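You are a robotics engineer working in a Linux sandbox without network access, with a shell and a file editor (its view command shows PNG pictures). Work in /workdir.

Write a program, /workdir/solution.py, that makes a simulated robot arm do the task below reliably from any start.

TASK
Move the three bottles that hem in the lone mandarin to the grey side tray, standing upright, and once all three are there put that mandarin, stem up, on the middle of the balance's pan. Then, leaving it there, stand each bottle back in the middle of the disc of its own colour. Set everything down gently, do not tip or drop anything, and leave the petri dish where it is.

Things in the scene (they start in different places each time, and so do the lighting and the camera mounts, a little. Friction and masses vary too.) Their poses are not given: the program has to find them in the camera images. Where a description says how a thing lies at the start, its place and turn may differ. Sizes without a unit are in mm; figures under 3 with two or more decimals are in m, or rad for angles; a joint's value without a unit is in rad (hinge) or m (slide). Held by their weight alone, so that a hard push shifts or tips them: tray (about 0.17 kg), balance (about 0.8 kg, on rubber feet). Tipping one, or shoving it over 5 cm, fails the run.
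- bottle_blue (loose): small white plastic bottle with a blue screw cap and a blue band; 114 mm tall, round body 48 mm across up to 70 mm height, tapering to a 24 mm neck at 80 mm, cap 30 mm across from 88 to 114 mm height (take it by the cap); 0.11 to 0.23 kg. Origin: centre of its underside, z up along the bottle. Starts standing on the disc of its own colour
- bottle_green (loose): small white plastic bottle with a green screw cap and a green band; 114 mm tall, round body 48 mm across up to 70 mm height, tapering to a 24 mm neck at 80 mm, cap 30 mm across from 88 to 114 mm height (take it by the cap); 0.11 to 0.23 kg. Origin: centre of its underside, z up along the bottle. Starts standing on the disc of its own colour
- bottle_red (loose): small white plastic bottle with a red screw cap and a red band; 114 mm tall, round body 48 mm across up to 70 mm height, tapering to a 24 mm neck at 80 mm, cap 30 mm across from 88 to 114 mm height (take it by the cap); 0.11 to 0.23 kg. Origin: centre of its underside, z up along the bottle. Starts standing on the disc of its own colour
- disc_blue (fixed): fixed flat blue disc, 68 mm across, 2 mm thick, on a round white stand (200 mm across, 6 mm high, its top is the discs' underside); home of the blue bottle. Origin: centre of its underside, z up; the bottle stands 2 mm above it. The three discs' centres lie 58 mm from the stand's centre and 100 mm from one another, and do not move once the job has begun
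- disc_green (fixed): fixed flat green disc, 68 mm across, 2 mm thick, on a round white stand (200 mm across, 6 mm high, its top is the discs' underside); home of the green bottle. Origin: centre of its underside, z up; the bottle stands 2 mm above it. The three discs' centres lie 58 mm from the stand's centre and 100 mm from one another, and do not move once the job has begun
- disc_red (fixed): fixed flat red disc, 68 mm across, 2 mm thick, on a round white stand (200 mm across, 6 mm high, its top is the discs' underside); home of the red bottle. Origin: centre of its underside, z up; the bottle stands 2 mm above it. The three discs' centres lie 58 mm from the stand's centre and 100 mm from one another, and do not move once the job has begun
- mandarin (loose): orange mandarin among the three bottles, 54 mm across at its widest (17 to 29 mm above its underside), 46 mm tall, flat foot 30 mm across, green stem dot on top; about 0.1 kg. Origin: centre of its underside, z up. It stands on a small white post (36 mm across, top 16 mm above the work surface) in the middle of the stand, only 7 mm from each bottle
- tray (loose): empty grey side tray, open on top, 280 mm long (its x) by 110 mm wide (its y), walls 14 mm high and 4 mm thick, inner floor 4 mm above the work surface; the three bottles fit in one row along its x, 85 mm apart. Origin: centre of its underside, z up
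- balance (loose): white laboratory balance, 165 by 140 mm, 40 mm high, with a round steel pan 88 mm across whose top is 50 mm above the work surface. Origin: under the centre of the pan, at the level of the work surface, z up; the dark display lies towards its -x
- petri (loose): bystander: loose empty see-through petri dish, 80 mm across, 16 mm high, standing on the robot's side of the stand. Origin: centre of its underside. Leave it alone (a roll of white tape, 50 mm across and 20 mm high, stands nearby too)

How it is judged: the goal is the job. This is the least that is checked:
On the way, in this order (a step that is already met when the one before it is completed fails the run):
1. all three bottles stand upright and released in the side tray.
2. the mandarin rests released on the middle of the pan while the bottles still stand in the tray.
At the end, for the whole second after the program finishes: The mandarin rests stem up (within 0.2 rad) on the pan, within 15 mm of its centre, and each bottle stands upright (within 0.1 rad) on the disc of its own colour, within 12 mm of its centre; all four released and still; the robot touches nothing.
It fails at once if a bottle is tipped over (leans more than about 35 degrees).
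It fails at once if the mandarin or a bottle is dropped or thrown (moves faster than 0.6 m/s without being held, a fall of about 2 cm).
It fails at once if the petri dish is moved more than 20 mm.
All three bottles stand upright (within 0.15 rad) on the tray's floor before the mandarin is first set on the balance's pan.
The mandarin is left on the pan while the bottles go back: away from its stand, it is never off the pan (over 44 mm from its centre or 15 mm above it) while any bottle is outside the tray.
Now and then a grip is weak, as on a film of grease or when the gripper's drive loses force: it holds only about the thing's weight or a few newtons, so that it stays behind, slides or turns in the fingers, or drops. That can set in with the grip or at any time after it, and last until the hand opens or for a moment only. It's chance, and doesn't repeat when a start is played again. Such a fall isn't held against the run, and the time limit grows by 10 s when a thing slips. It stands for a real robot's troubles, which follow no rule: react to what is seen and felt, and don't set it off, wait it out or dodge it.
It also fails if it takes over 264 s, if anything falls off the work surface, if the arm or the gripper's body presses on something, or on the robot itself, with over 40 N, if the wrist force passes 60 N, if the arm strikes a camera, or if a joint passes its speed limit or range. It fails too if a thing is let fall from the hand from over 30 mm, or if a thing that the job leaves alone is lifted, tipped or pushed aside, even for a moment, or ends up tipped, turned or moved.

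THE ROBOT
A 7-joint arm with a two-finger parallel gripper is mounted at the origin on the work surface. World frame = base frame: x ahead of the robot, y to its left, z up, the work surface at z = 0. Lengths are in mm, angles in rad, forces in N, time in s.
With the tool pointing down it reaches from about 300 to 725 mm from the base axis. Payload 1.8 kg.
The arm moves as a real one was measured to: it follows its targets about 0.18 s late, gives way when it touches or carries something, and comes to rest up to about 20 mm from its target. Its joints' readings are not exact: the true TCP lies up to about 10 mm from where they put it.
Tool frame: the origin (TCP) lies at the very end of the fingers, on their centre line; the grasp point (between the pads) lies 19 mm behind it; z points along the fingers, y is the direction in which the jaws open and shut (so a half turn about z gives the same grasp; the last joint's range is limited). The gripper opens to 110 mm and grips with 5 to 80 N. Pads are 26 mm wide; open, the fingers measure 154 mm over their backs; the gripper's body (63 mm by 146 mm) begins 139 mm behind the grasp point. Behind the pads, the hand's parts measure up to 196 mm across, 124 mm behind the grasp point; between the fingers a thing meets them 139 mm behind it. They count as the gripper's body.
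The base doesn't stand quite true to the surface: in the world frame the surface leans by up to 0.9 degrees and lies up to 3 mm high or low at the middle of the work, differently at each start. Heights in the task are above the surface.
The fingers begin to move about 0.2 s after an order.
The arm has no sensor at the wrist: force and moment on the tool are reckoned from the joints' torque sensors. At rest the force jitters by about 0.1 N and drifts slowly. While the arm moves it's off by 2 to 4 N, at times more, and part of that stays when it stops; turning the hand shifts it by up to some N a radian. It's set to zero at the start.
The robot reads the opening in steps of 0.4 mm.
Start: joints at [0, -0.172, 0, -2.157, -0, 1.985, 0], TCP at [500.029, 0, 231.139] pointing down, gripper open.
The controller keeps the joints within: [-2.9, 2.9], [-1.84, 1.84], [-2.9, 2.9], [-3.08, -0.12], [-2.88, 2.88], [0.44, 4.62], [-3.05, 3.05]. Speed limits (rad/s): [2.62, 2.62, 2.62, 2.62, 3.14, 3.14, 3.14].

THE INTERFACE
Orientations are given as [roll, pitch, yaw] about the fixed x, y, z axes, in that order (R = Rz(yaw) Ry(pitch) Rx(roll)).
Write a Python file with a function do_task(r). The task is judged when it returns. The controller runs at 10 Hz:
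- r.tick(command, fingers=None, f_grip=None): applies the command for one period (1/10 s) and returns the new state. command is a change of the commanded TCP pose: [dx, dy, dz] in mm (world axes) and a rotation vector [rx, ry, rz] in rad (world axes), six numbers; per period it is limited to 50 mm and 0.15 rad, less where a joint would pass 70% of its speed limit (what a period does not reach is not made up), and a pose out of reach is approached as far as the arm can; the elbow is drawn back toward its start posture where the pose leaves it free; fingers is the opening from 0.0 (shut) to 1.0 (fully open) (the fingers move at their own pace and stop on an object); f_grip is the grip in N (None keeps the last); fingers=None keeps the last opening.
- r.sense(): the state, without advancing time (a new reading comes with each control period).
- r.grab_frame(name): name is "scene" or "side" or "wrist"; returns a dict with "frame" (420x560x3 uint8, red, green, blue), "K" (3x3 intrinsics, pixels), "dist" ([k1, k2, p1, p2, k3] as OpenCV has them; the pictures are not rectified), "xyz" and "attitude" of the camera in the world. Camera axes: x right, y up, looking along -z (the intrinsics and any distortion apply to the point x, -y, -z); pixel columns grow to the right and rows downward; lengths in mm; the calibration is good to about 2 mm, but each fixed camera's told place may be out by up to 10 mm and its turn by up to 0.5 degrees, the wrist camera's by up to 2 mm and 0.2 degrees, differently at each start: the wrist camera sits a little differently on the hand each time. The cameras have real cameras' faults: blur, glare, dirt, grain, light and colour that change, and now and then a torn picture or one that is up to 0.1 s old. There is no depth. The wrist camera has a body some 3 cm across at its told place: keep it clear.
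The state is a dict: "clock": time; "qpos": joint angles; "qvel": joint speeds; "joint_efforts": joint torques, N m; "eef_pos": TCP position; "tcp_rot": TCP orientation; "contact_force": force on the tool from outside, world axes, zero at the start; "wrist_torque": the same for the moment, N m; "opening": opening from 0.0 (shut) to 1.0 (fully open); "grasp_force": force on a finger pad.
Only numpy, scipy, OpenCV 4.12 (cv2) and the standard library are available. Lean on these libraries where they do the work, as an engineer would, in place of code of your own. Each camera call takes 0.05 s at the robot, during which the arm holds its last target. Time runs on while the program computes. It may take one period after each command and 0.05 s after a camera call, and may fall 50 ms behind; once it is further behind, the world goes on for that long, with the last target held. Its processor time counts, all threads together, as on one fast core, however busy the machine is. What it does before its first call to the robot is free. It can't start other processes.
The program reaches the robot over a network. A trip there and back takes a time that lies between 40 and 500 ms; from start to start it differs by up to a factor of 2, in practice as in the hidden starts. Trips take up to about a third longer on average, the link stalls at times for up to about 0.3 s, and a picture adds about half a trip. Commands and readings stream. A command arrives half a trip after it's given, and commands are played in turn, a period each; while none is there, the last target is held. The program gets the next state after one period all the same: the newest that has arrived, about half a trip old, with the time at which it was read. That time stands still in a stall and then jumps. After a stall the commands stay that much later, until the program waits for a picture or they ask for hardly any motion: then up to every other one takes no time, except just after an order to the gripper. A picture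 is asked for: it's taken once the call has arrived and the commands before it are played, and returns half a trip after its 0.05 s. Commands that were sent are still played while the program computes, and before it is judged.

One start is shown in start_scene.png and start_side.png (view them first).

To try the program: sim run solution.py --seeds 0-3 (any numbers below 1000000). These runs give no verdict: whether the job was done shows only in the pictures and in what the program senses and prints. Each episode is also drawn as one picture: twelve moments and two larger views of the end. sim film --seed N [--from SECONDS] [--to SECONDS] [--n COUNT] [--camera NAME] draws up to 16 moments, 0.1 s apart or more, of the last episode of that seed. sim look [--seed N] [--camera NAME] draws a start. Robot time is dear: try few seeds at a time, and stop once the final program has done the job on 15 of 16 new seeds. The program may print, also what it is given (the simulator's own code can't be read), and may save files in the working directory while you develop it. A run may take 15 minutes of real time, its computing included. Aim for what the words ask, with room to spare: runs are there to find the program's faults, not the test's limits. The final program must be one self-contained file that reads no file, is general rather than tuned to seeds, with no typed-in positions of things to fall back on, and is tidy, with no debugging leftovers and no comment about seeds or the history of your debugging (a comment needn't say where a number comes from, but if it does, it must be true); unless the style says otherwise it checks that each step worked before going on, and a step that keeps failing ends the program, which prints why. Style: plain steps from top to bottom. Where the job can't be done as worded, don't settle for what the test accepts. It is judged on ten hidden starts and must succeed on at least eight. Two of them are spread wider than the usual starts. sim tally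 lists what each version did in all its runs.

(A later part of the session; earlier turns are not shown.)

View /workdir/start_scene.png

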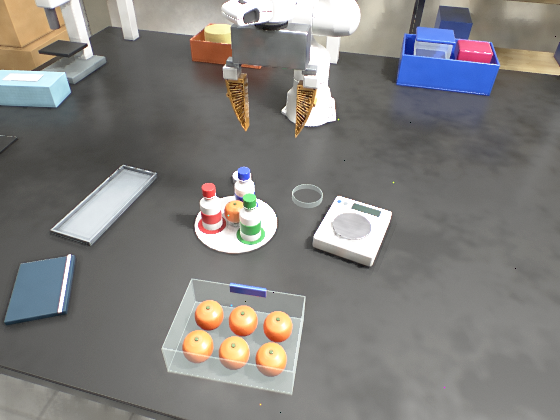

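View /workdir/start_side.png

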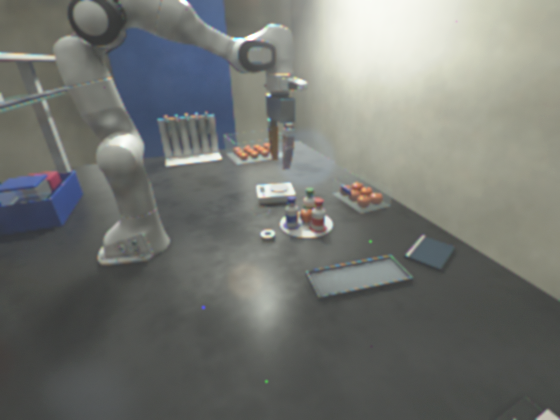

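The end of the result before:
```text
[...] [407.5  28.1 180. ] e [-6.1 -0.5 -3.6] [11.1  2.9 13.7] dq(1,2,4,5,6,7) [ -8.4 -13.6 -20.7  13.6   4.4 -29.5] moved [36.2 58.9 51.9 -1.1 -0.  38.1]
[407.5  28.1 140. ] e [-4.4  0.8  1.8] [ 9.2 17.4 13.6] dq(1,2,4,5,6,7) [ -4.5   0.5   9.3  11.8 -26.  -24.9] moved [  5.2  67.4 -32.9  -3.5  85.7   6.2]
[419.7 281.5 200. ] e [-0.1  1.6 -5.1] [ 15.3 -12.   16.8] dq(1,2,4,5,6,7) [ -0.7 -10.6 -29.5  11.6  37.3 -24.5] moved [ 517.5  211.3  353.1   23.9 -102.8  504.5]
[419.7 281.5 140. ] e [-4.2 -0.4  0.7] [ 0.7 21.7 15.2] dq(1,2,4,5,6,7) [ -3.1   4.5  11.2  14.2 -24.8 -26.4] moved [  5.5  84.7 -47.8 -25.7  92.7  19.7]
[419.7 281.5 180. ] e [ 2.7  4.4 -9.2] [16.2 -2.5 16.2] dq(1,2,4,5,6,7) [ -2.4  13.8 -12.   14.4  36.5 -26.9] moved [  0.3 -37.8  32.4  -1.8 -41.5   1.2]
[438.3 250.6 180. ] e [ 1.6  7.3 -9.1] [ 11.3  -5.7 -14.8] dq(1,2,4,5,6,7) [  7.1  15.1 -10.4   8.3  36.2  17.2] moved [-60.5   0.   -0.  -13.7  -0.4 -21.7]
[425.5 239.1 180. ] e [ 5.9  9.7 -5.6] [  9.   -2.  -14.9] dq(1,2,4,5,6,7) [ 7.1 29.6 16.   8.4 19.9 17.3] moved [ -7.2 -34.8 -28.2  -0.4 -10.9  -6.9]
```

```bash
cd /workdir; cat > rect.py <<'E'
import pickle,glob,cv2,numpy as np
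from scipy.spatial.transform import Rotation as Rot
def proj(f,P):
    R=Rot.from_euler('xyz',f['attitude']).as_matrix()*[1,-1,-1]
    return cv2.projectPoints(((P-f['xyz'])@R).reshape(-1,3),np.zeros(3),np.zeros(3),f['K'],f['dist'])[0].reshape(P.shape[:-1]+(2,)).astype('f4')
def rect(f,c,h,s,z):
    X,Y=np.meshgrid(c[0]-np.arange(-h,h,s),c[1]-np.arange(-h,h,s),indexing='ij')
    return cv2.remap(f['frame'][...,::-1].copy(),proj(f,np.dstack([X,Y,X*0+z])),None,cv2.INTER_CUBIC)
if __name__=='__main__':
    ims=[]
    for fn in sorted(glob.glob('data/p2*')):
        log,fr=pickle.load(open(fn,'rb'))
        ims.append(np.hstack([f['frame'][...,::-1] for f in fr[1:3]+fr[3:4]]))
    cv2.imwrite('m0.png',np.vstack(ims))
    log,fr=pickle.load(open(sorted(glob.glob('data/probe*'))[0],'rb'))
    w=[f for f in fr if f['name']=='wrist']
    cv2.imwrite('m1.png',np.hstack([rect(w[3],(490,-320),150,.4,40),rect(w[2],(490,270),180,.48,14)]))
E
python3 rect.py
```

View /workdir/m0.png

View /workdir/m1.png

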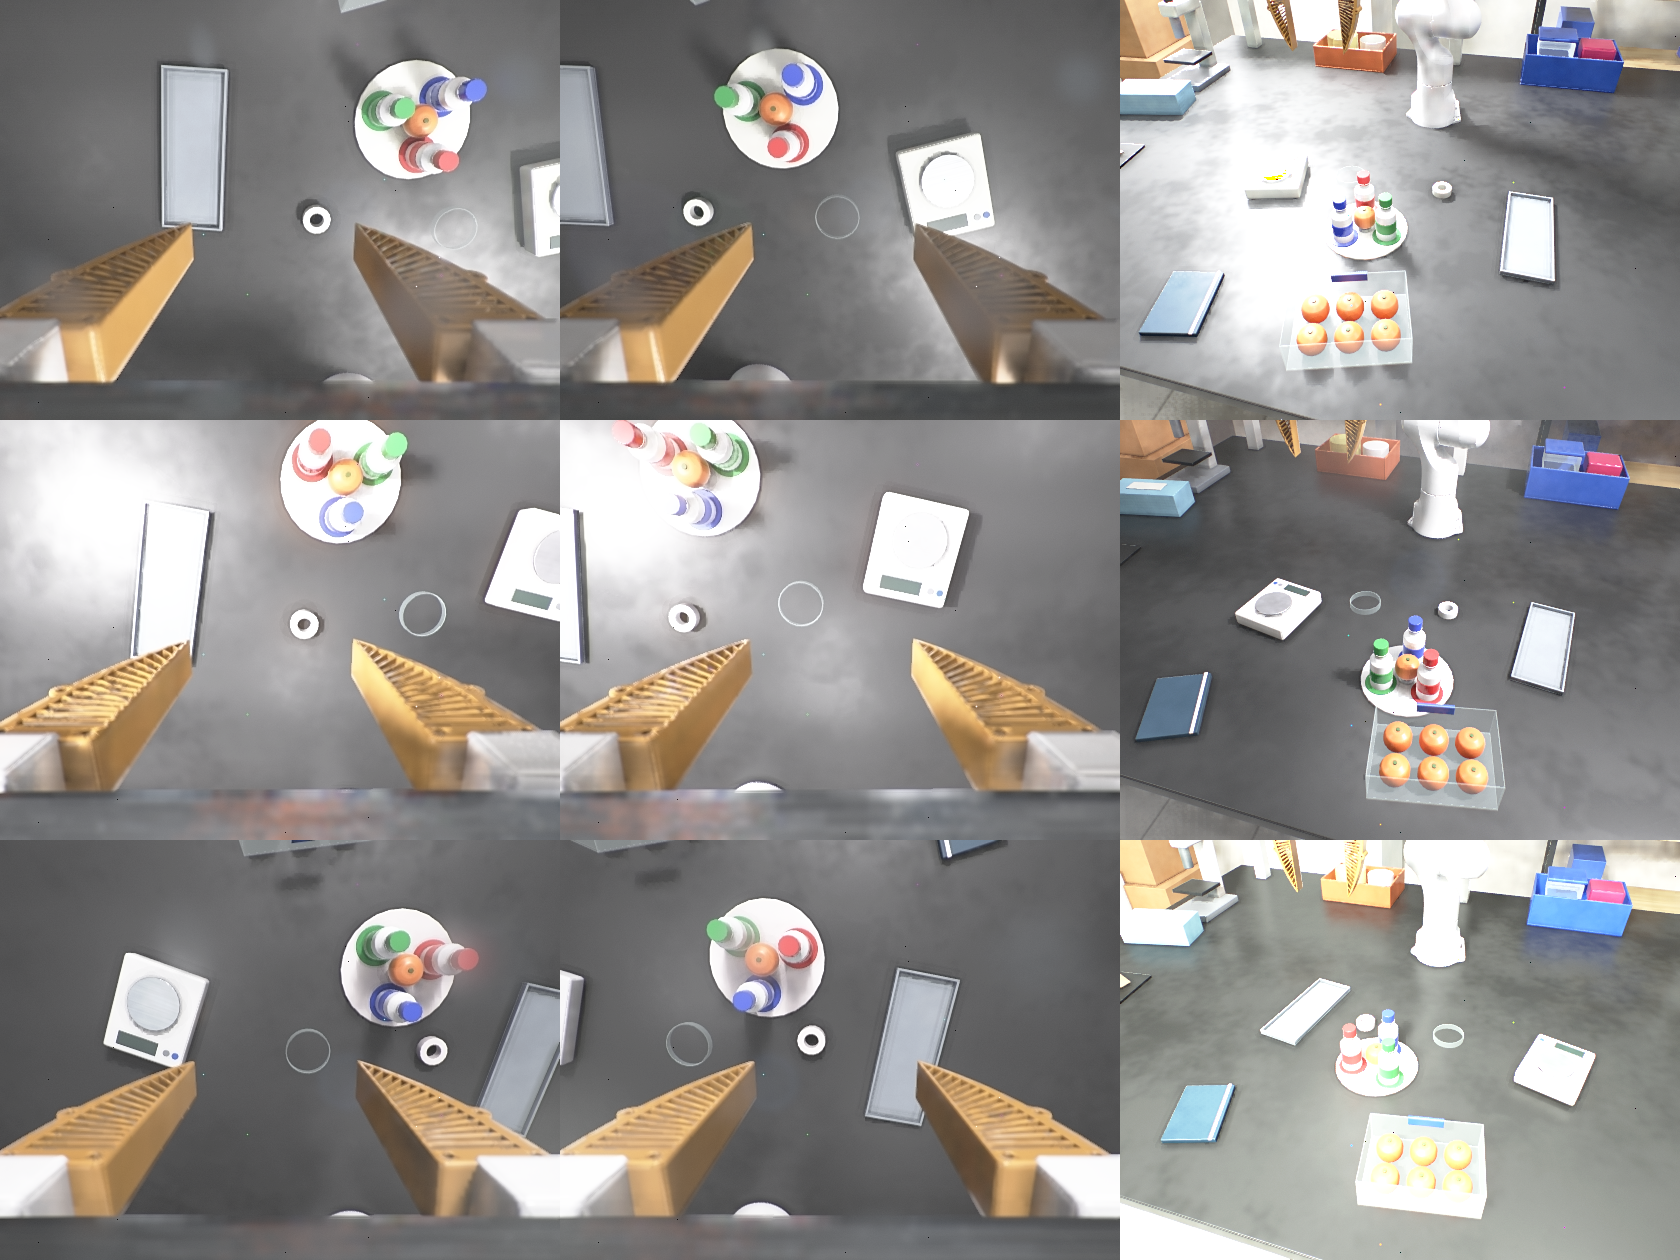

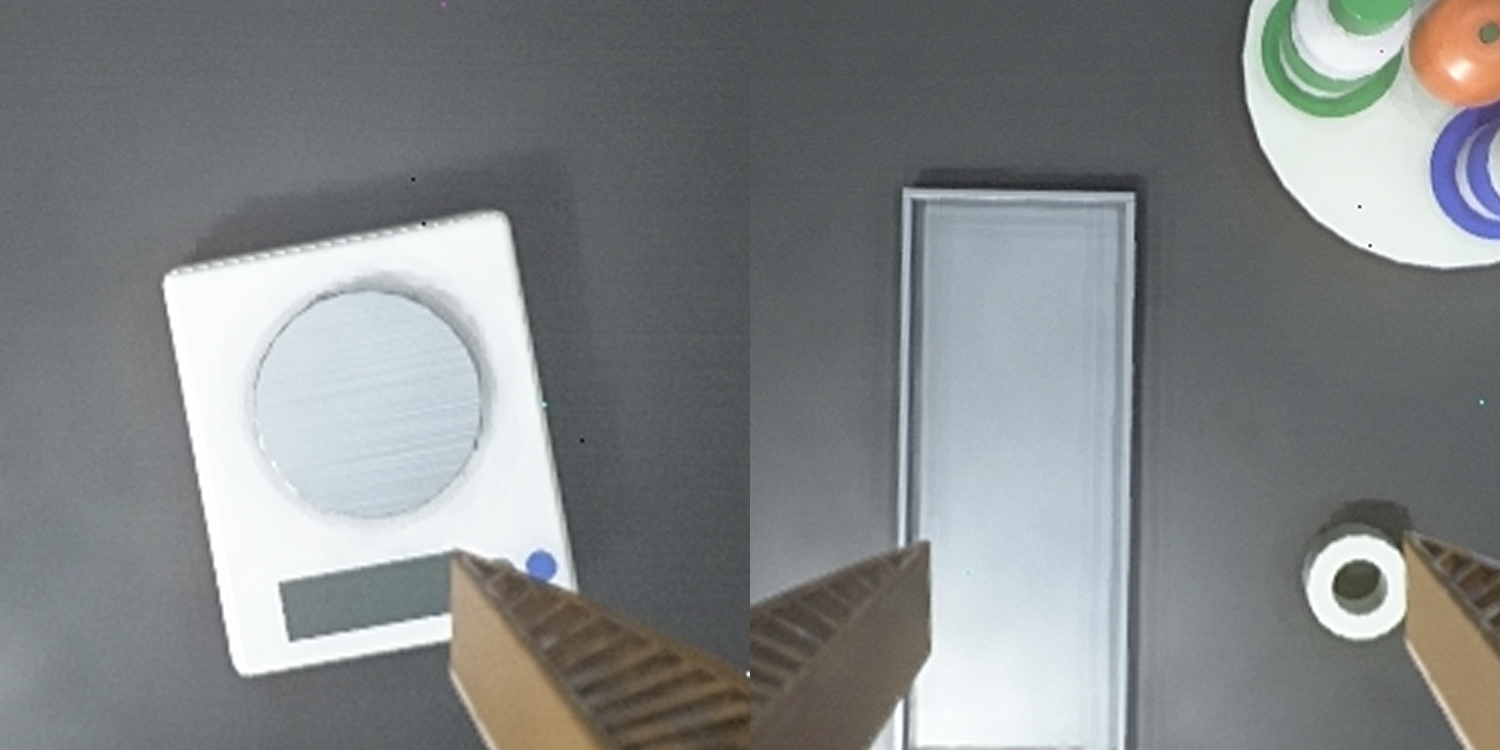

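```bash
cd /workdir; cat > part1.py <<'E'
"""Bottles to the tray, mandarin to the balance, bottles back to their discs.

Lengths are in mm, angles in rad, forces in N.  A pose is [x, y, z, yaw] of a
thing's origin, in the frame that the arm's joint readings give.  Each thing is
measured with the wrist camera from just above it, so the readings' error is
nearly the same when it is seen and when it is handled.
"""
from collections import deque, namedtuple
from functools import cached_property

import cv2
import numpy as np
from scipy.ndimage import gaussian_filter1d
from scipy.optimize import least_squares
from scipy.sparse import coo_matrix
from scipy.sparse.csgraph import dijkstra
from scipy.spatial.transform import Rotation

cv2.setNumThreads(1)

COLOURS = ("red", "green", "blue")
UP = np.array([0.0, 0.0, 1.0])


class Failed(Exception):
    """A step that did not work, however often it was tried."""


# ------------------------------------------------------------------ shapes

# Edge points of a thing in its own frame (one set for each of several heights;
# the camera sees whichever lies outermost), their outward normals, the picture
# channel they show in, and how: "light" or "dark" inside, "any", or a "line".
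Outline = namedtuple("Outline", "points normals channel look")


def ring(profile, channel="grey", look="light", count=48):
    """Outline of a round thing, from its (radius, height) pairs."""
    angle = np.linspace(0, 2 * np.pi, count, endpoint=False)
    normals = np.c_[np.cos(angle), np.sin(angle), np.zeros(count)]
    points = np.array([radius * normals + z * UP for radius, z in profile])
    return Outline(points, normals, channel, look)


def rectangle(x0, x1, y0, y1, z, look):
    corners = np.array([[x0, y0, z], [x1, y0, z], [x1, y1, z], [x0, y1, z]], float)
    points, normals = [], []
    for a, b in zip(corners, np.roll(corners, -1, axis=0)):
        length = np.linalg.norm(b - a)
        for t in np.arange(6, length - 5, 4) / length:
            points.append(a + t * (b - a))
            normals.append(np.cross(b - a, UP) / length)
    return Outline(np.array([points]), np.array(normals), "grey", look)


STAND = [ring([(99.6, 0), (99.6, 6)], count=120)]
TRAY = [rectangle(-138, 138, -53, 53, 14, "line")]
BALANCE = [rectangle(-100.5, 64.5, -70, 70, 36, "light"),    # body
           rectangle(-90, -66, -23, 47, 40, "dark"),         # display
           ring([(44, 50)], look="any")]                     # pan
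PETRI = [ring([(40, 16)], look="line")]
TAPE = [ring([(25, 20)]), ring([(12, 20)], look="dark", count=24)]
CAP = {c: [ring([(15, 88), (15, 114)], c)] for c in COLOURS}
DISC = {c: [ring([(34, 2)], c)] for c in COLOURS}
MANDARIN = [ring([(27, 17), (27, 29), (23.5, 37)], "orange")]


def to_world(pose, points):
    return points @ Rotation.from_rotvec(pose[3] * UP).as_matrix().T + pose[:3]


def distance(a, b):
    """Distance in the horizontal plane."""
    return np.linalg.norm(np.asarray(a)[..., :2] - np.asarray(b)[..., :2], axis=-1)


# ------------------------------------------------------------------ vision

# The part of the wrist picture that the open hand covers (pixels).
HAND_IN_PICTURE = np.array([[0, 302], [58, 262], [196, 216], [203, 264], [116, 372],
                            [431, 372], [344, 264], [351, 216], [489, 262], [559, 310],
                            [559, 419], [0, 419]])


class Grid:
    """Square cells on a horizontal plane: columns run along x, rows along y."""

    def __init__(self, centre, half, cell):
        self.cell = cell
        self.corner = np.asarray(centre[:2], float) - half
        self.size = tuple(int(n) for n in np.ones(2) * half * 2 / cell + 1)
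        self.xy = self.corner + cell * np.dstack(np.meshgrid(*map(np.arange, self.size)))

    def best(self, score):
        index = np.unravel_index(np.argmax(score), score.shape)
        return self.xy[index], float(score[index])


class View:
    """One picture, undistorted and white-balanced, with its camera."""

    def __init__(self, shot, wrist=True):
        self.K, self.xyz = np.asarray(shot["K"]), np.asarray(shot["xyz"])
        self.axes = Rotation.from_euler("xyz", shot["attitude"]).as_matrix() * [1, -1, -1]
        frame = cv2.undistort(shot["frame"], self.K, np.asarray(shot["dist"]))
        self.clear = np.zeros(frame.shape[:2], np.float32)
        self.clear[5:-5, 5:-5] = 1
        if wrist:
            cv2.fillPoly(self.clear, [HAND_IN_PICTURE], 0)
        self.rgb = cv2.GaussianBlur(frame.astype(np.float32), (0, 0), 0.7)

    @cached_property
    def channels(self):
        """Brightness, and how strongly each pixel shows each colour."""
        tint = np.median(self.rgb[::4, ::4][self.clear[::4, ::4] > 0], axis=0) + 1
        r, g, b = cv2.split(self.rgb * (tint.mean() / tint).astype(np.float32))
        colours = {"red": r - g - 1.5 * np.maximum(g - b, 0),
                   "green": 1.5 * (g - np.maximum(r, b)),
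                   "blue": b - np.maximum(r, g),
                   "orange": np.minimum(r - b, 3 * (g - b))}
        return {"grey": self.rgb.mean(axis=2),
                **{name: np.maximum(c, 0) for name, c in colours.items()}}

    def project(self, points):
        p = (points - self.xyz) @ self.axes @ self.K.T
        return p[..., :2] / p[..., 2:]

    def sample(self, image, pixels):
        return cv2.remap(image, pixels.astype(np.float32), None, cv2.INTER_LINEAR)

    def from_above(self, channel, grid, z):
        """The channel as it lies on the plane at height z, and where that is seen."""
        pixels = self.project(np.dstack([grid.xy, np.full(grid.xy.shape[:2], z)]))
        return self.sample(self.channels[channel], pixels), self.sample(self.clear, pixels)


def search_shape(views, shape, grid, z, yaws=(0.0,), allowed=True):
    """The pose on the grid at which the shape's edges best match the pictures'."""
    height = z + shape[0].points[-1, 0, 2]
    field, seen = 0, 0
    for view in views:
        grey, clear = view.from_above("grey", grid, height)
        clear = cv2.erode(clear, np.ones((3, 3)))
        gx, gy = (cv2.Sobel(grey, cv2.CV_32F, *d) / 8 for d in ((1, 0), (0, 1)))
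        weight = clear / (gx * gx + gy * gy + 6.0 ** 2)
        field = field + np.dstack([(gx * gx - gy * gy) * weight, 2 * gx * gy * weight])
        seen = seen + clear
    field = cv2.GaussianBlur(field / np.maximum(seen, 1)[..., None], (0, 0), 0.7)
    points = np.vstack([o.points[-1] for o in shape])
    normals = np.vstack([o.normals for o in shape])
    half = int(distance(points, (0, 0)).max() / grid.cell) + 2
    field = cv2.copyMakeBorder(field, half, half, half, half, cv2.BORDER_CONSTANT)
    best = (-np.inf, None)
    for yaw in yaws:
        cells = np.rint(to_world([0, 0, 0, yaw], points) / grid.cell).astype(int) + half
        twice = 2 * (np.arctan2(normals[:, 1], normals[:, 0]) + yaw)
        template = np.zeros((2 * half + 1, 2 * half + 1, 2), np.float32)
        np.add.at(template, (cells[:, 1], cells[:, 0]), np.c_[np.cos(twice), np.sin(twice)])
        xy, score = grid.best(cv2.matchTemplate(field, template, cv2.TM_CCORR) * allowed)
        if score > best[0]:
            best = (score, np.r_[xy, z, yaw])
    return best[1]


def search_spot(views, channel, radius, grid, z, allowed=True):
    """Centre and strength of the best round spot of a colour at height z."""
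    half = int(1.45 * radius / grid.cell) + 1
    r = grid.cell * np.hypot(*np.mgrid[-half:half + 1, -half:half + 1])
    inside, around = r < 0.95 * radius, (r > 1.1 * radius) & (r < 1.45 * radius)
    kernel = inside / inside.sum() - around / around.sum()
    total, seen = 0, 0
    for view in views:
        colour, clear = view.from_above(channel, grid, z)
        total = total + cv2.filter2D(np.minimum(colour, 70) * clear, -1, kernel)
        seen = seen + clear
    return grid.best(total / np.maximum(seen, 1) * allowed)


def find_edges(view, outline, pose, reach):
    """Pair the outline's points with the picture's edges within reach pixels."""
    layers = view.project(to_world(pose, outline.points))
    across = view.project(to_world(pose, outline.points[-1] + outline.normals)) - layers[-1]
    across /= np.linalg.norm(across, axis=1, keepdims=True)
    outermost = np.argmax((layers * across).sum(axis=2), axis=0), np.arange(len(across))
    steps = np.arange(-reach - 3, reach + 3.1, 0.5)
    pixels = layers[outermost][:, None] + steps[:, None] * across[:, None]
    p = view.sample(view.channels[outline.channel], pixels)
    if outline.look == "line":
        response = np.minimum(p[:, 6:-6] - p[:, :-12], p[:, 6:-6] - p[:, 12:])
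    else:
        fall = p[:, 4:-8] - p[:, 8:-4]
        response = {"light": fall, "dark": -fall, "any": np.abs(fall)}[outline.look]
    offsets = steps[6:-6]
    peak = np.argmax(response * (1 - 0.4 * (offsets / reach) ** 2), axis=1)
    strength = response[np.arange(len(peak)), peak]
    weight = (np.maximum(response - 0.6 * strength[:, None], 0) + 1e-6) \
        * (np.abs(offsets - offsets[peak, None]) <= 2)
    shift = (weight * offsets).sum(axis=1) / weight.sum(axis=1)
    ok = (strength > 8) & (view.sample(view.clear, pixels).min(axis=1) > 0.5)
    found = layers[outermost] + shift[:, None] * across
    return outline.points[outermost][ok], found[ok], across[ok]


def fit_shape(views, shape, pose, free="xy", reach=7):
    """Refine a pose on the pictures' edges.  Returns it and the share that match."""
    pose = np.array(pose, float)
    index = ["xyzt".index(letter) for letter in free]

    def residuals(values):
        pose[index] = values
        return np.concatenate([((view.project(to_world(pose, points)) - found) * across).sum(1)
                               for view, points, found, across in pairs])

    for pixels in (reach, 4, 2.5):
        pairs = [(v, *find_edges(v, o, pose, pixels)) for v in views for o in shape]
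        if sum(len(pair[1]) for pair in pairs) < 10:
            return pose, 0.0
        errors = residuals(least_squares(residuals, pose[index], loss="cauchy", x_scale="jac",
                                         f_scale=pixels / 4, max_nfev=15).x)
    return pose, (np.abs(errors) < 1.5).sum() / len(views) / sum(len(o.normals) for o in shape)
E
cat > t1.py <<'E'
from part1 import *
import pickle,glob,time
np.set_printoptions(precision=2,suppress=True,linewidth=220)
def draw(im,v,shape,pose,col=(255,0,255)):
    for o in shape:
        for p in v.project(to_world(pose,o.points[-1])): cv2.circle(im,tuple(int(a) for a in np.rint((p+.5)*2-.5)),1,col,-1)
rows=[]
for fn in sorted(glob.glob('data/p*')):
    log,fr=pickle.load(open(fn,'rb'))
    w=[View(f) for f in fr if f['name']=='wrist'];sc=View(fr[0],False)
    sv=w[:2] if 'p2' in fn else w[2:4]
    t=time.time();g=Grid((520,0),np.array([400,680]),4);vs=sv+[sc]
    r=distance(g.xy,(0,0));ok=(r>280)&(r<780)
    st=search_shape(vs,STAND,g,0,allowed=ok);ok&=distance(g.xy,st)>130
    tr=search_shape(vs,TRAY,g,0,np.radians(np.arange(-90,90,3)),ok)
    ba=search_shape(vs,BALANCE,g,0,np.radians(np.arange(-180,180,6)),ok&(distance(g.xy,tr)>110))
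    ok&=distance(g.xy,ba)>100
    pe=search_shape(sv,PETRI,g,0,allowed=ok);ta=search_shape(sv,TAPE,g,0,allowed=ok)
    print(fn,time.time()-t,st,tr,ba,pe,ta)
    for n,s,p,fre in(('st',STAND,st,'xyz'),('tr',TRAY,tr,'xyzt'),('ba',BALANCE,ba,'xyzt')):
        for v in w:
            q,m=fit_shape([v],s,p,fre,10)
            if m>.5:print('  ',n,q,round(m,2),v.xyz)
    ims=[]
    for v in sv:
        im=cv2.resize(v.rgb[...,::-1].astype('u1'),None,fx=2,fy=2)
        for s,p in((STAND,st),(TRAY,tr),(BALANCE,ba),(PETRI,pe),(TAPE,ta)): draw(im,v,s,fit_shape([v],s,p,'xyzt' if s in (TRAY,BALANCE) else 'xy')[0] if s is not PETRI and s is not TAPE else p) if False else draw(im,v,s,fit_shape([v],s,p,'xyt')[0])
        g2=Grid(st,110,1.5)
        for c in COLOURS:
            xy,s=search_spot([v],c,15,g2,122,abs(distance(g2.xy,st)-58)<20);p,m=fit_shape([v],CAP[c],np.r_[xy,8,0]);print('  ',c,xy,round(s),p,round(m,2));draw(im,v,CAP[c],p,(0,0,0))
        ims.append(im[:620])
    rows.append(np.hstack(ims))
cv2.imwrite('m0.png',np.vstack(rows[:3]));cv2.imwrite('m1.png',np.vstack(rows[3:]))
E
python3 t1.py
```

View /workdir/m0.png

```text
data/p2_6.pkl 1.8020086288452148 [592. -68.   0.   0.] [532.   320.     0.    -0.05] [ 476.   -352.      0.      0.21] [ 400. -164.    0.    0.] [412.  92.   0.   0.]
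   st [587.92 -63.51   8.88   0.  ] 0.86 [564.19 165.58 617.5 ]
   st [593.76 -71.72   2.91   0.  ] 0.94 [ 562.16 -173.52  617.01]
   st [594.39 -65.03  -1.47   0.  ] 0.65 [ 608.14 -299.49  413.15]
   st [593.65 -63.83  -0.91   0.  ] 0.69 [ 600.59 -261.47  360.35]
   st [588.85 -64.4    8.7    0.  ] 0.57 [483.47  44.55 418.83]
   tr [528.81 316.19   2.41  -0.05] 0.91 [564.19 165.58 617.5 ]
   tr [521.63 321.29   2.5   -0.04] 0.81 [519.44 274.71 416.92]
   tr [520.77 322.29   3.18  -0.04] 0.76 [542.6  297.29 360.33]
   ba [ 473.22 -351.62    7.14    0.24] 0.69 [ 562.16 -173.52  617.01]
   ba [ 475.28 -347.91    3.41    0.24] 0.73 [ 608.14 -299.49  413.15]
   ba [ 475.31 -346.34    5.27    0.24] 0.62 [ 600.59 -261.47  360.35]
   red [528.5 -80.5] 53 [528.19 -81.19   8.     0.  ] 0.65
   green [602.   -8.5] 62 [601.98  -8.84   8.     0.  ] 0.56
   blue [ 627.5 -107.5] 52 [ 628.3  -107.76    8.      0.  ] 0.58
   red [536. -85.] 62 [536.38 -84.42   8.     0.  ] 0.62
   green [608.  -14.5] 56 [607.86 -13.58   8.     0.  ] 0.6
   blue [ 633.5 -110.5] 62 [ 634.4  -109.73    8.      0.  ] 0.67
data/p2_67780.pkl 1.8079473972320557 [684.  64.   0.   0.] [496.  356.    0.   -0.1] [ 572.   -284.      0.     -0.21] [ 464. -100.    0.    0.] [444. 112.   0.   0.]
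   st [682.03  66.97  13.64   0.  ] 0.7 [564.18 165.61 617.46]
   st [683.31  67.41   8.89   0.  ] 0.67 [634.97   4.28 416.03]
   st [682.8   68.47   7.82   0.  ] 0.52 [631.57  -6.52 360.35]
   st [677.5  73.2  11.7   0. ] 0.65 [649.18 274.52 417.22]
   tr [492.31 367.46   2.28  -0.15] 0.69 [649.18 274.52 417.22]
   tr [491.48 367.61   8.7   -0.15] 0.54 [657.44 283.3  360.25]
   ba [ 572.64 -299.28   10.75   -0.22] 0.76 [ 562.15 -173.48  617.  ]
   ba [ 573.82 -294.51    1.96   -0.21] 0.68 [ 703.08 -261.21  415.73]
   ba [ 572.9  -292.75    0.92   -0.21] 0.65 [ 723.07 -268.61  359.6 ]
   red [712.  114.5] 60 [719.27 112.18   8.     0.  ] 0.5
   green [710.5  11. ] 54 [713.64   9.45   8.     0.  ] 0.56
   blue [620.5  65. ] 54 [620.68  65.1    8.     0.  ] 0.56
   red [712. 101.] 39 [722.07 115.6    8.     0.  ] 0.5
   green [710.5   6.5] 44 [719.64  12.25   8.     0.  ] 0.46
   blue [631.   8.] 17 [630.02  16.96   8.     0.  ] 0.42
data/p2_73766.pkl 1.6892554759979248 [576. -44.   0.   0.] [ 424.   -276.      0.     -0.16] [512.   376.     0.    -0.31] [428. 108.   0.   0.] [ 432. -116.    0.    0.]
   st [573.96 -40.14   8.52   0.  ] 0.92 [564.18 165.61 617.46]
   st [578.92 -47.74   4.4    0.  ] 0.93 [ 562.13 -173.51  617.01]
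   st [577.46 -42.82  -1.27   0.  ] 0.57 [ 518.49 -236.96  415.68]
   st [574.68 -40.76   8.22   0.  ] 0.63 [508.4   -1.27 418.44]
   st [573.94 -39.53   8.7    0.  ] 0.53 [482.09  23.88 361.59]
   tr [ 413.78 -299.12    0.87   -0.21] 0.82 [ 562.13 -173.51  617.01]
   ba [512.47 370.79   9.54  -0.32] 0.92 [564.18 165.61 617.46]
   ba [503.91 376.35   9.38  -0.32] 0.96 [492.18 276.2  417.47]
   ba [503.99 377.12   8.33  -0.32] 0.87 [499.05 236.71 361.06]
   red [ 589.  -101.5] 44 [ 588.2  -101.72    8.      0.  ] 0.73
   green [610.  -1.] 62 [609.97  -1.38   8.     0.  ] 0.54
   blue [512.5 -28. ] 57 [511.78 -28.84   8.     0.  ] 0.62
   red [ 593.5 -103. ] 57 [ 593.34 -102.9     8.      0.  ] 0.69
   green [616.  -4.] 60 [616.44  -3.9    8.     0.  ] 0.6
   blue [518.5 -32.5] 59 [517.99 -32.35   8.     0.  ] 0.65
data/probe_20128414.pkl 1.781367540359497 [644. 116.   0.   0.] [444. 316.   0.   0.] [ 484.   -312.      0.      0.21] [ 452. -112.    0.    0.] [392. 160.   0.   0.]
   st [646.23 109.51   1.52   0.  ] 0.65 [575.43  -4.   451.58]
   st [647.26 107.34   2.72   0.  ] 0.87 [575.84  -4.   548.  ]
   st [641.55 113.12   5.74   0.  ] 0.6 [550.06 243.51 468.16]
   st [645.88 110.11   0.85   0.  ] 0.62 [578.68  -4.55 418.86]
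   st [645.35 107.41   3.24   0.  ] 0.56 [548.23  60.62 419.51]
   st [649.75 111.88  -0.21   0.  ] 0.54 [541.88 -65.3  419.4 ]
   st [645.4  111.45   1.18   0.  ] 0.56 [574.99  -4.97 371.82]
   tr [444.22 319.83  -3.32  -0.02] 0.6 [575.84  -4.   548.  ]
   tr [437.63 323.1    3.31  -0.02] 0.85 [550.06 243.51 468.16]
   ba [ 477.31 -311.55    7.85    0.19] 0.75 [575.84  -4.   548.  ]
   ba [ 480.68 -314.55    4.8     0.18] 0.83 [ 549.87 -252.31  467.88]
   red [607.5 129. ] 11 [613.02 118.29   8.     0.  ] 0.21
   green [643.5 174. ] 58 [649.83 171.09   8.     0.  ] 0.56
   blue [586.5  87. ] 58 [587.45  86.41   8.     0.  ] 0.56
   red [685.5 177. ] 0 [685.5 177.    8.    0. ] 0.0
   green [579. 111.] 0 [579. 111.   8.   0.] 0.0
   blue [568.5 118.5] 0 [568.5 118.5   8.    0. ] 0.0
data/probe_20128520.pkl 1.8468785285949707 [ 476. -384.    0.    0.] [548. 228.   0.   0.] [776.     8.     0.    -3.14] [ 420. -136.    0.    0.] [ 416. -140.    0.    0.]
   red [ 366. -494.] 0 [ 366. -494.    8.    0.] 0.0
   green [ 366. -494.] 0 [ 366. -494.    8.    0.] 0.0
   blue [ 366. -494.] 0 [ 366. -494.    8.    0.] 0.0
   red [ 441.  -315.5] 1 [ 441.  -315.5    8.     0. ] 0.0
   green [ 442.5 -365. ] 2 [ 442.5 -365.     8.     0. ] 0.0
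   blue [ 441. -407.] 3 [ 441. -407.    8.    0.] 0.0
```

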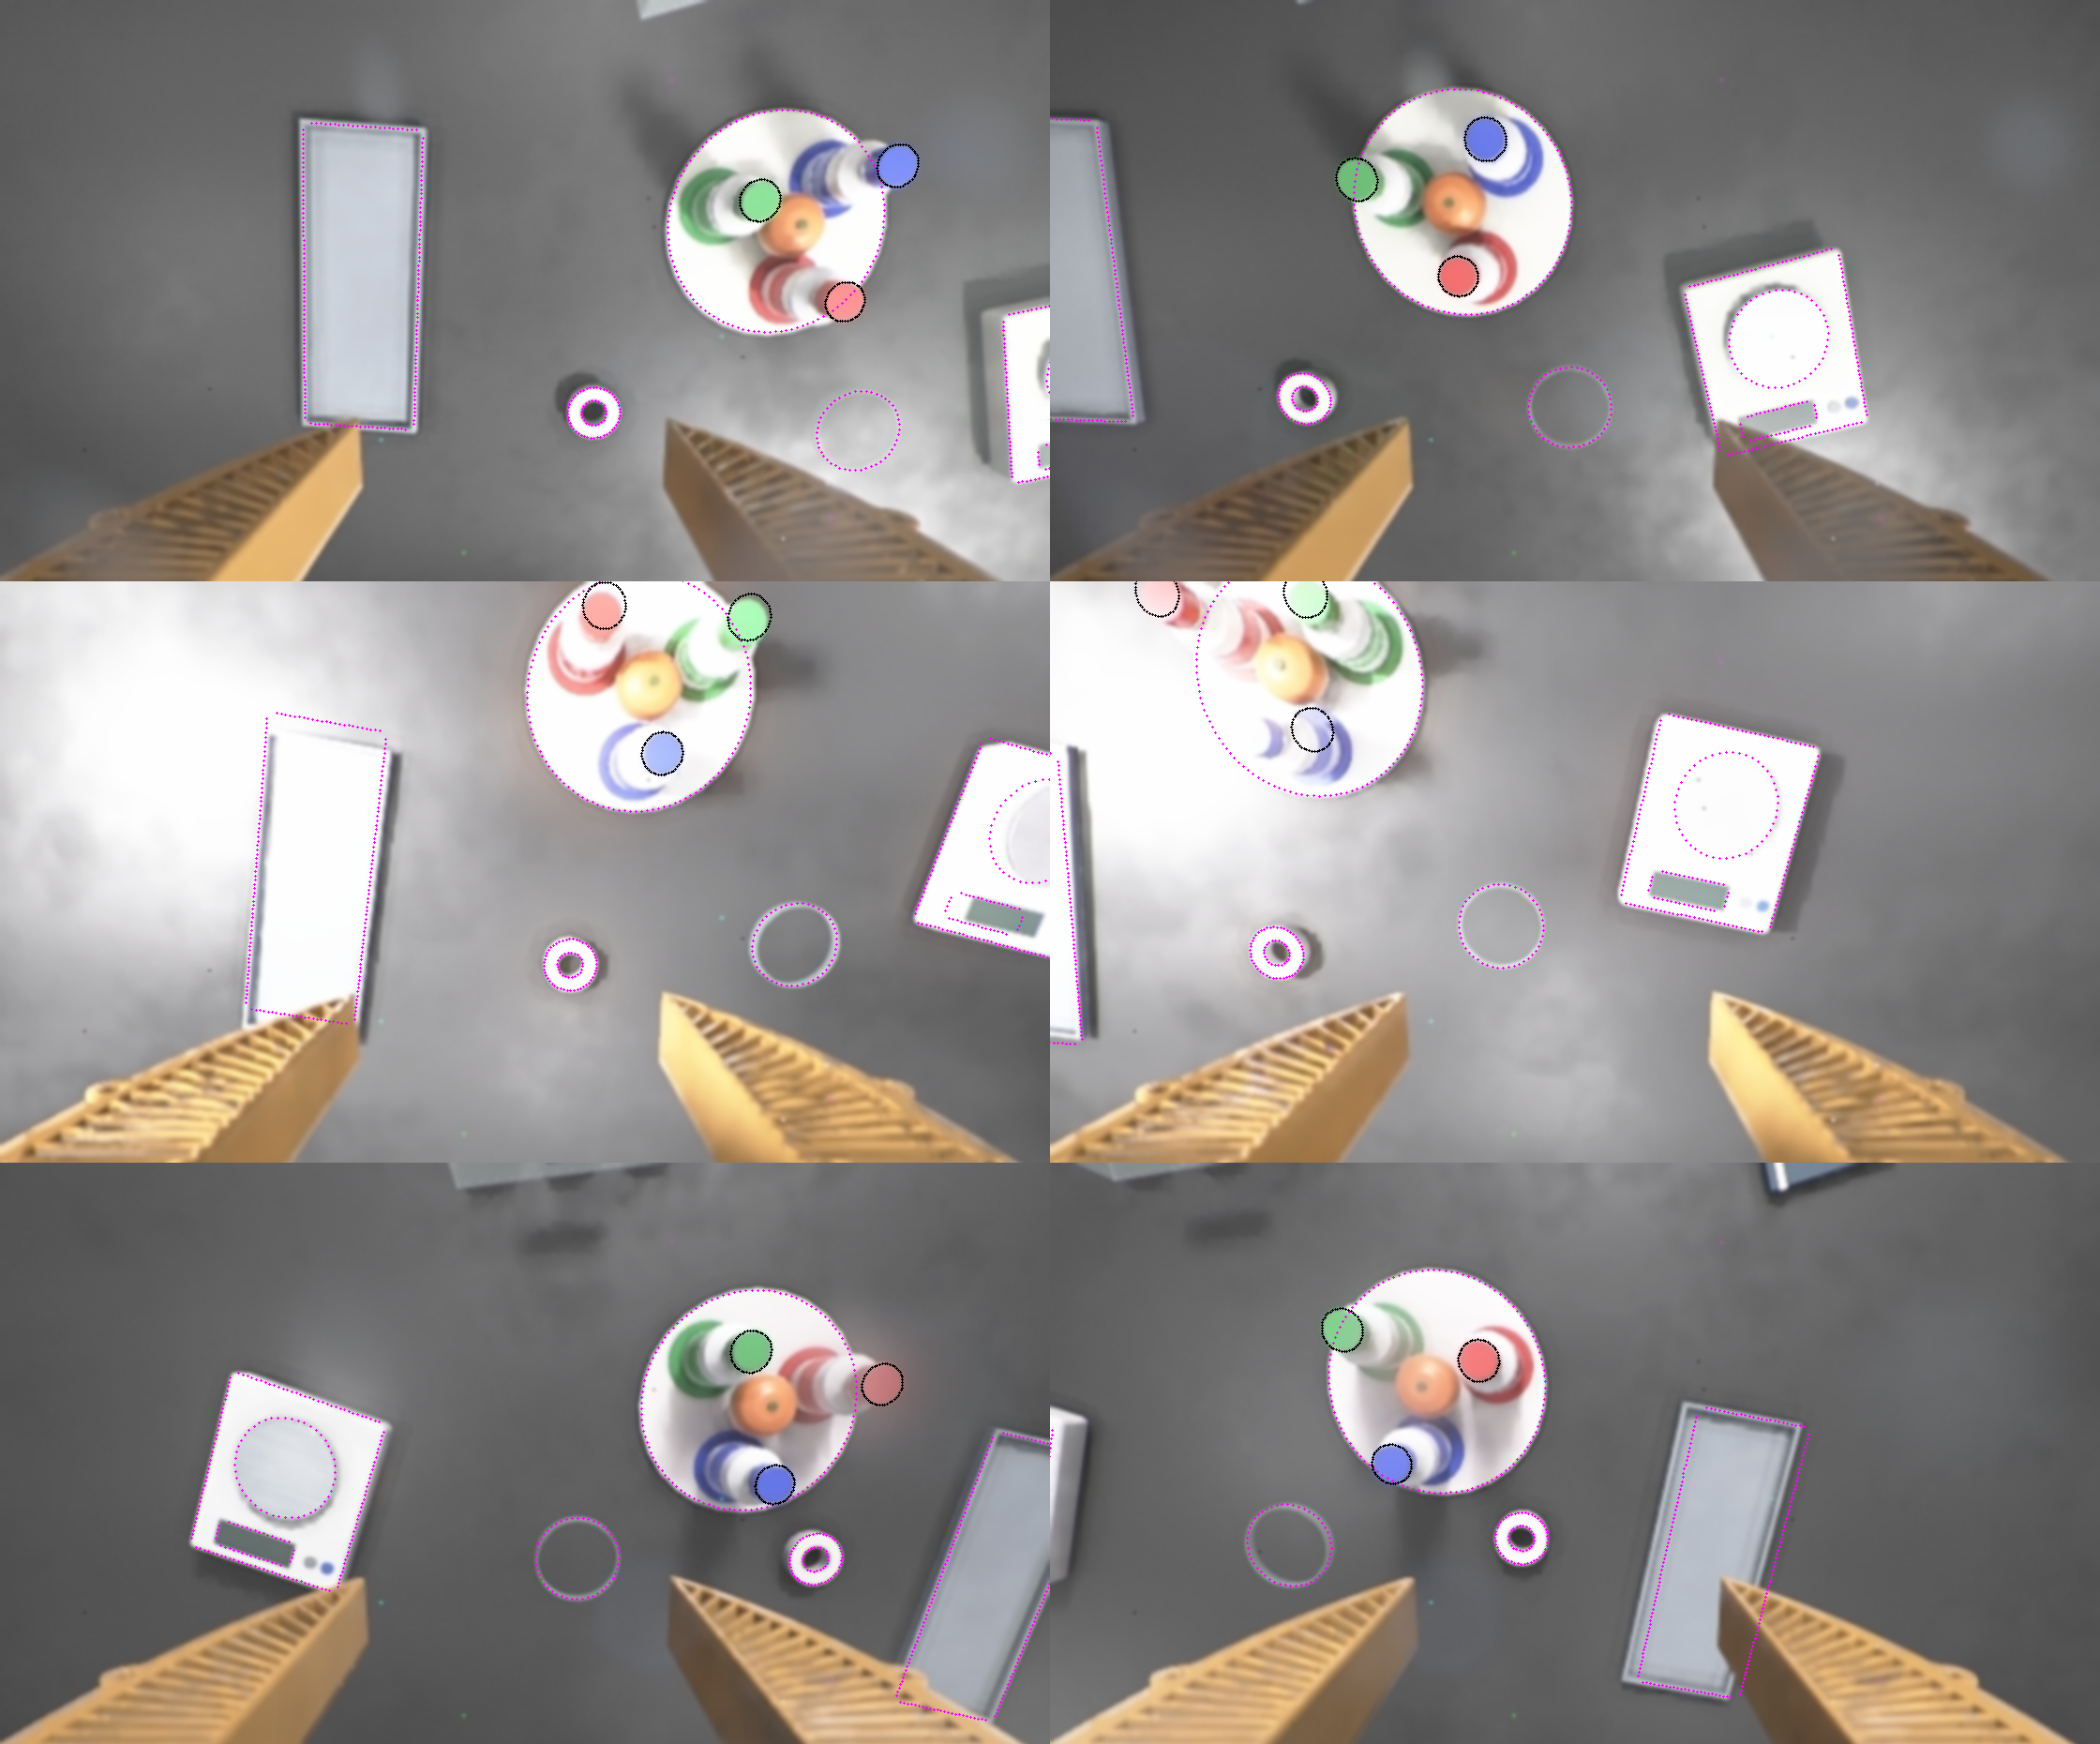

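```bash
cd /workdir; cat > t2.py <<'E'
import cv2,numpy as np,pickle,glob
from part1 import *
log,fr=pickle.load(open('data/p2_6.pkl','rb'));f=fr[1]
ims=[]
for s in (4,6,7,14,18,24):
    g=dict(f);g['frame']=cv2.imread(f'looks/wrist_{s}.png')[...,::-1].copy();v=View(g)
    a=v.rgb[205:295,130:420,::-1].astype('u1');b=cv2.cvtColor(np.clip(v.channels['orange'][205:295,130:420]*2,0,255).astype('u1'),8)
    ims.append(cv2.resize(np.hstack([a,b]),None,fx=3,fy=3,interpolation=0))
cv2.imwrite('m0.png',np.vstack(ims))
R=Rotation.from_euler('xyz',f['state']['tcp_rot']).as_matrix()
for p in ([0,0,0],[13,55,0],[13,-55,0],[-13,55,0],[-13,-55,0],[13,55,-60],[-13,55,-60]): print(p,v.project(R@p+f['state']['eef_pos']))
E
python3 t2.py
```

View /workdir/m0.png

```text
[0, 0, 0] [273.40002651 239.24098144]
[13, 55, 0] [355.25995099 220.71155039]
[13, -55, 0] [191.30366776 220.94567919]
[-13, 55, 0] [353.4063426 257.0705144]
[-13, -55, 0] [193.56382666 257.31233161]
[13, 55, -60] [381.18633521 252.99461048]
[-13, 55, -60] [377.85717105 300.25883208]
```

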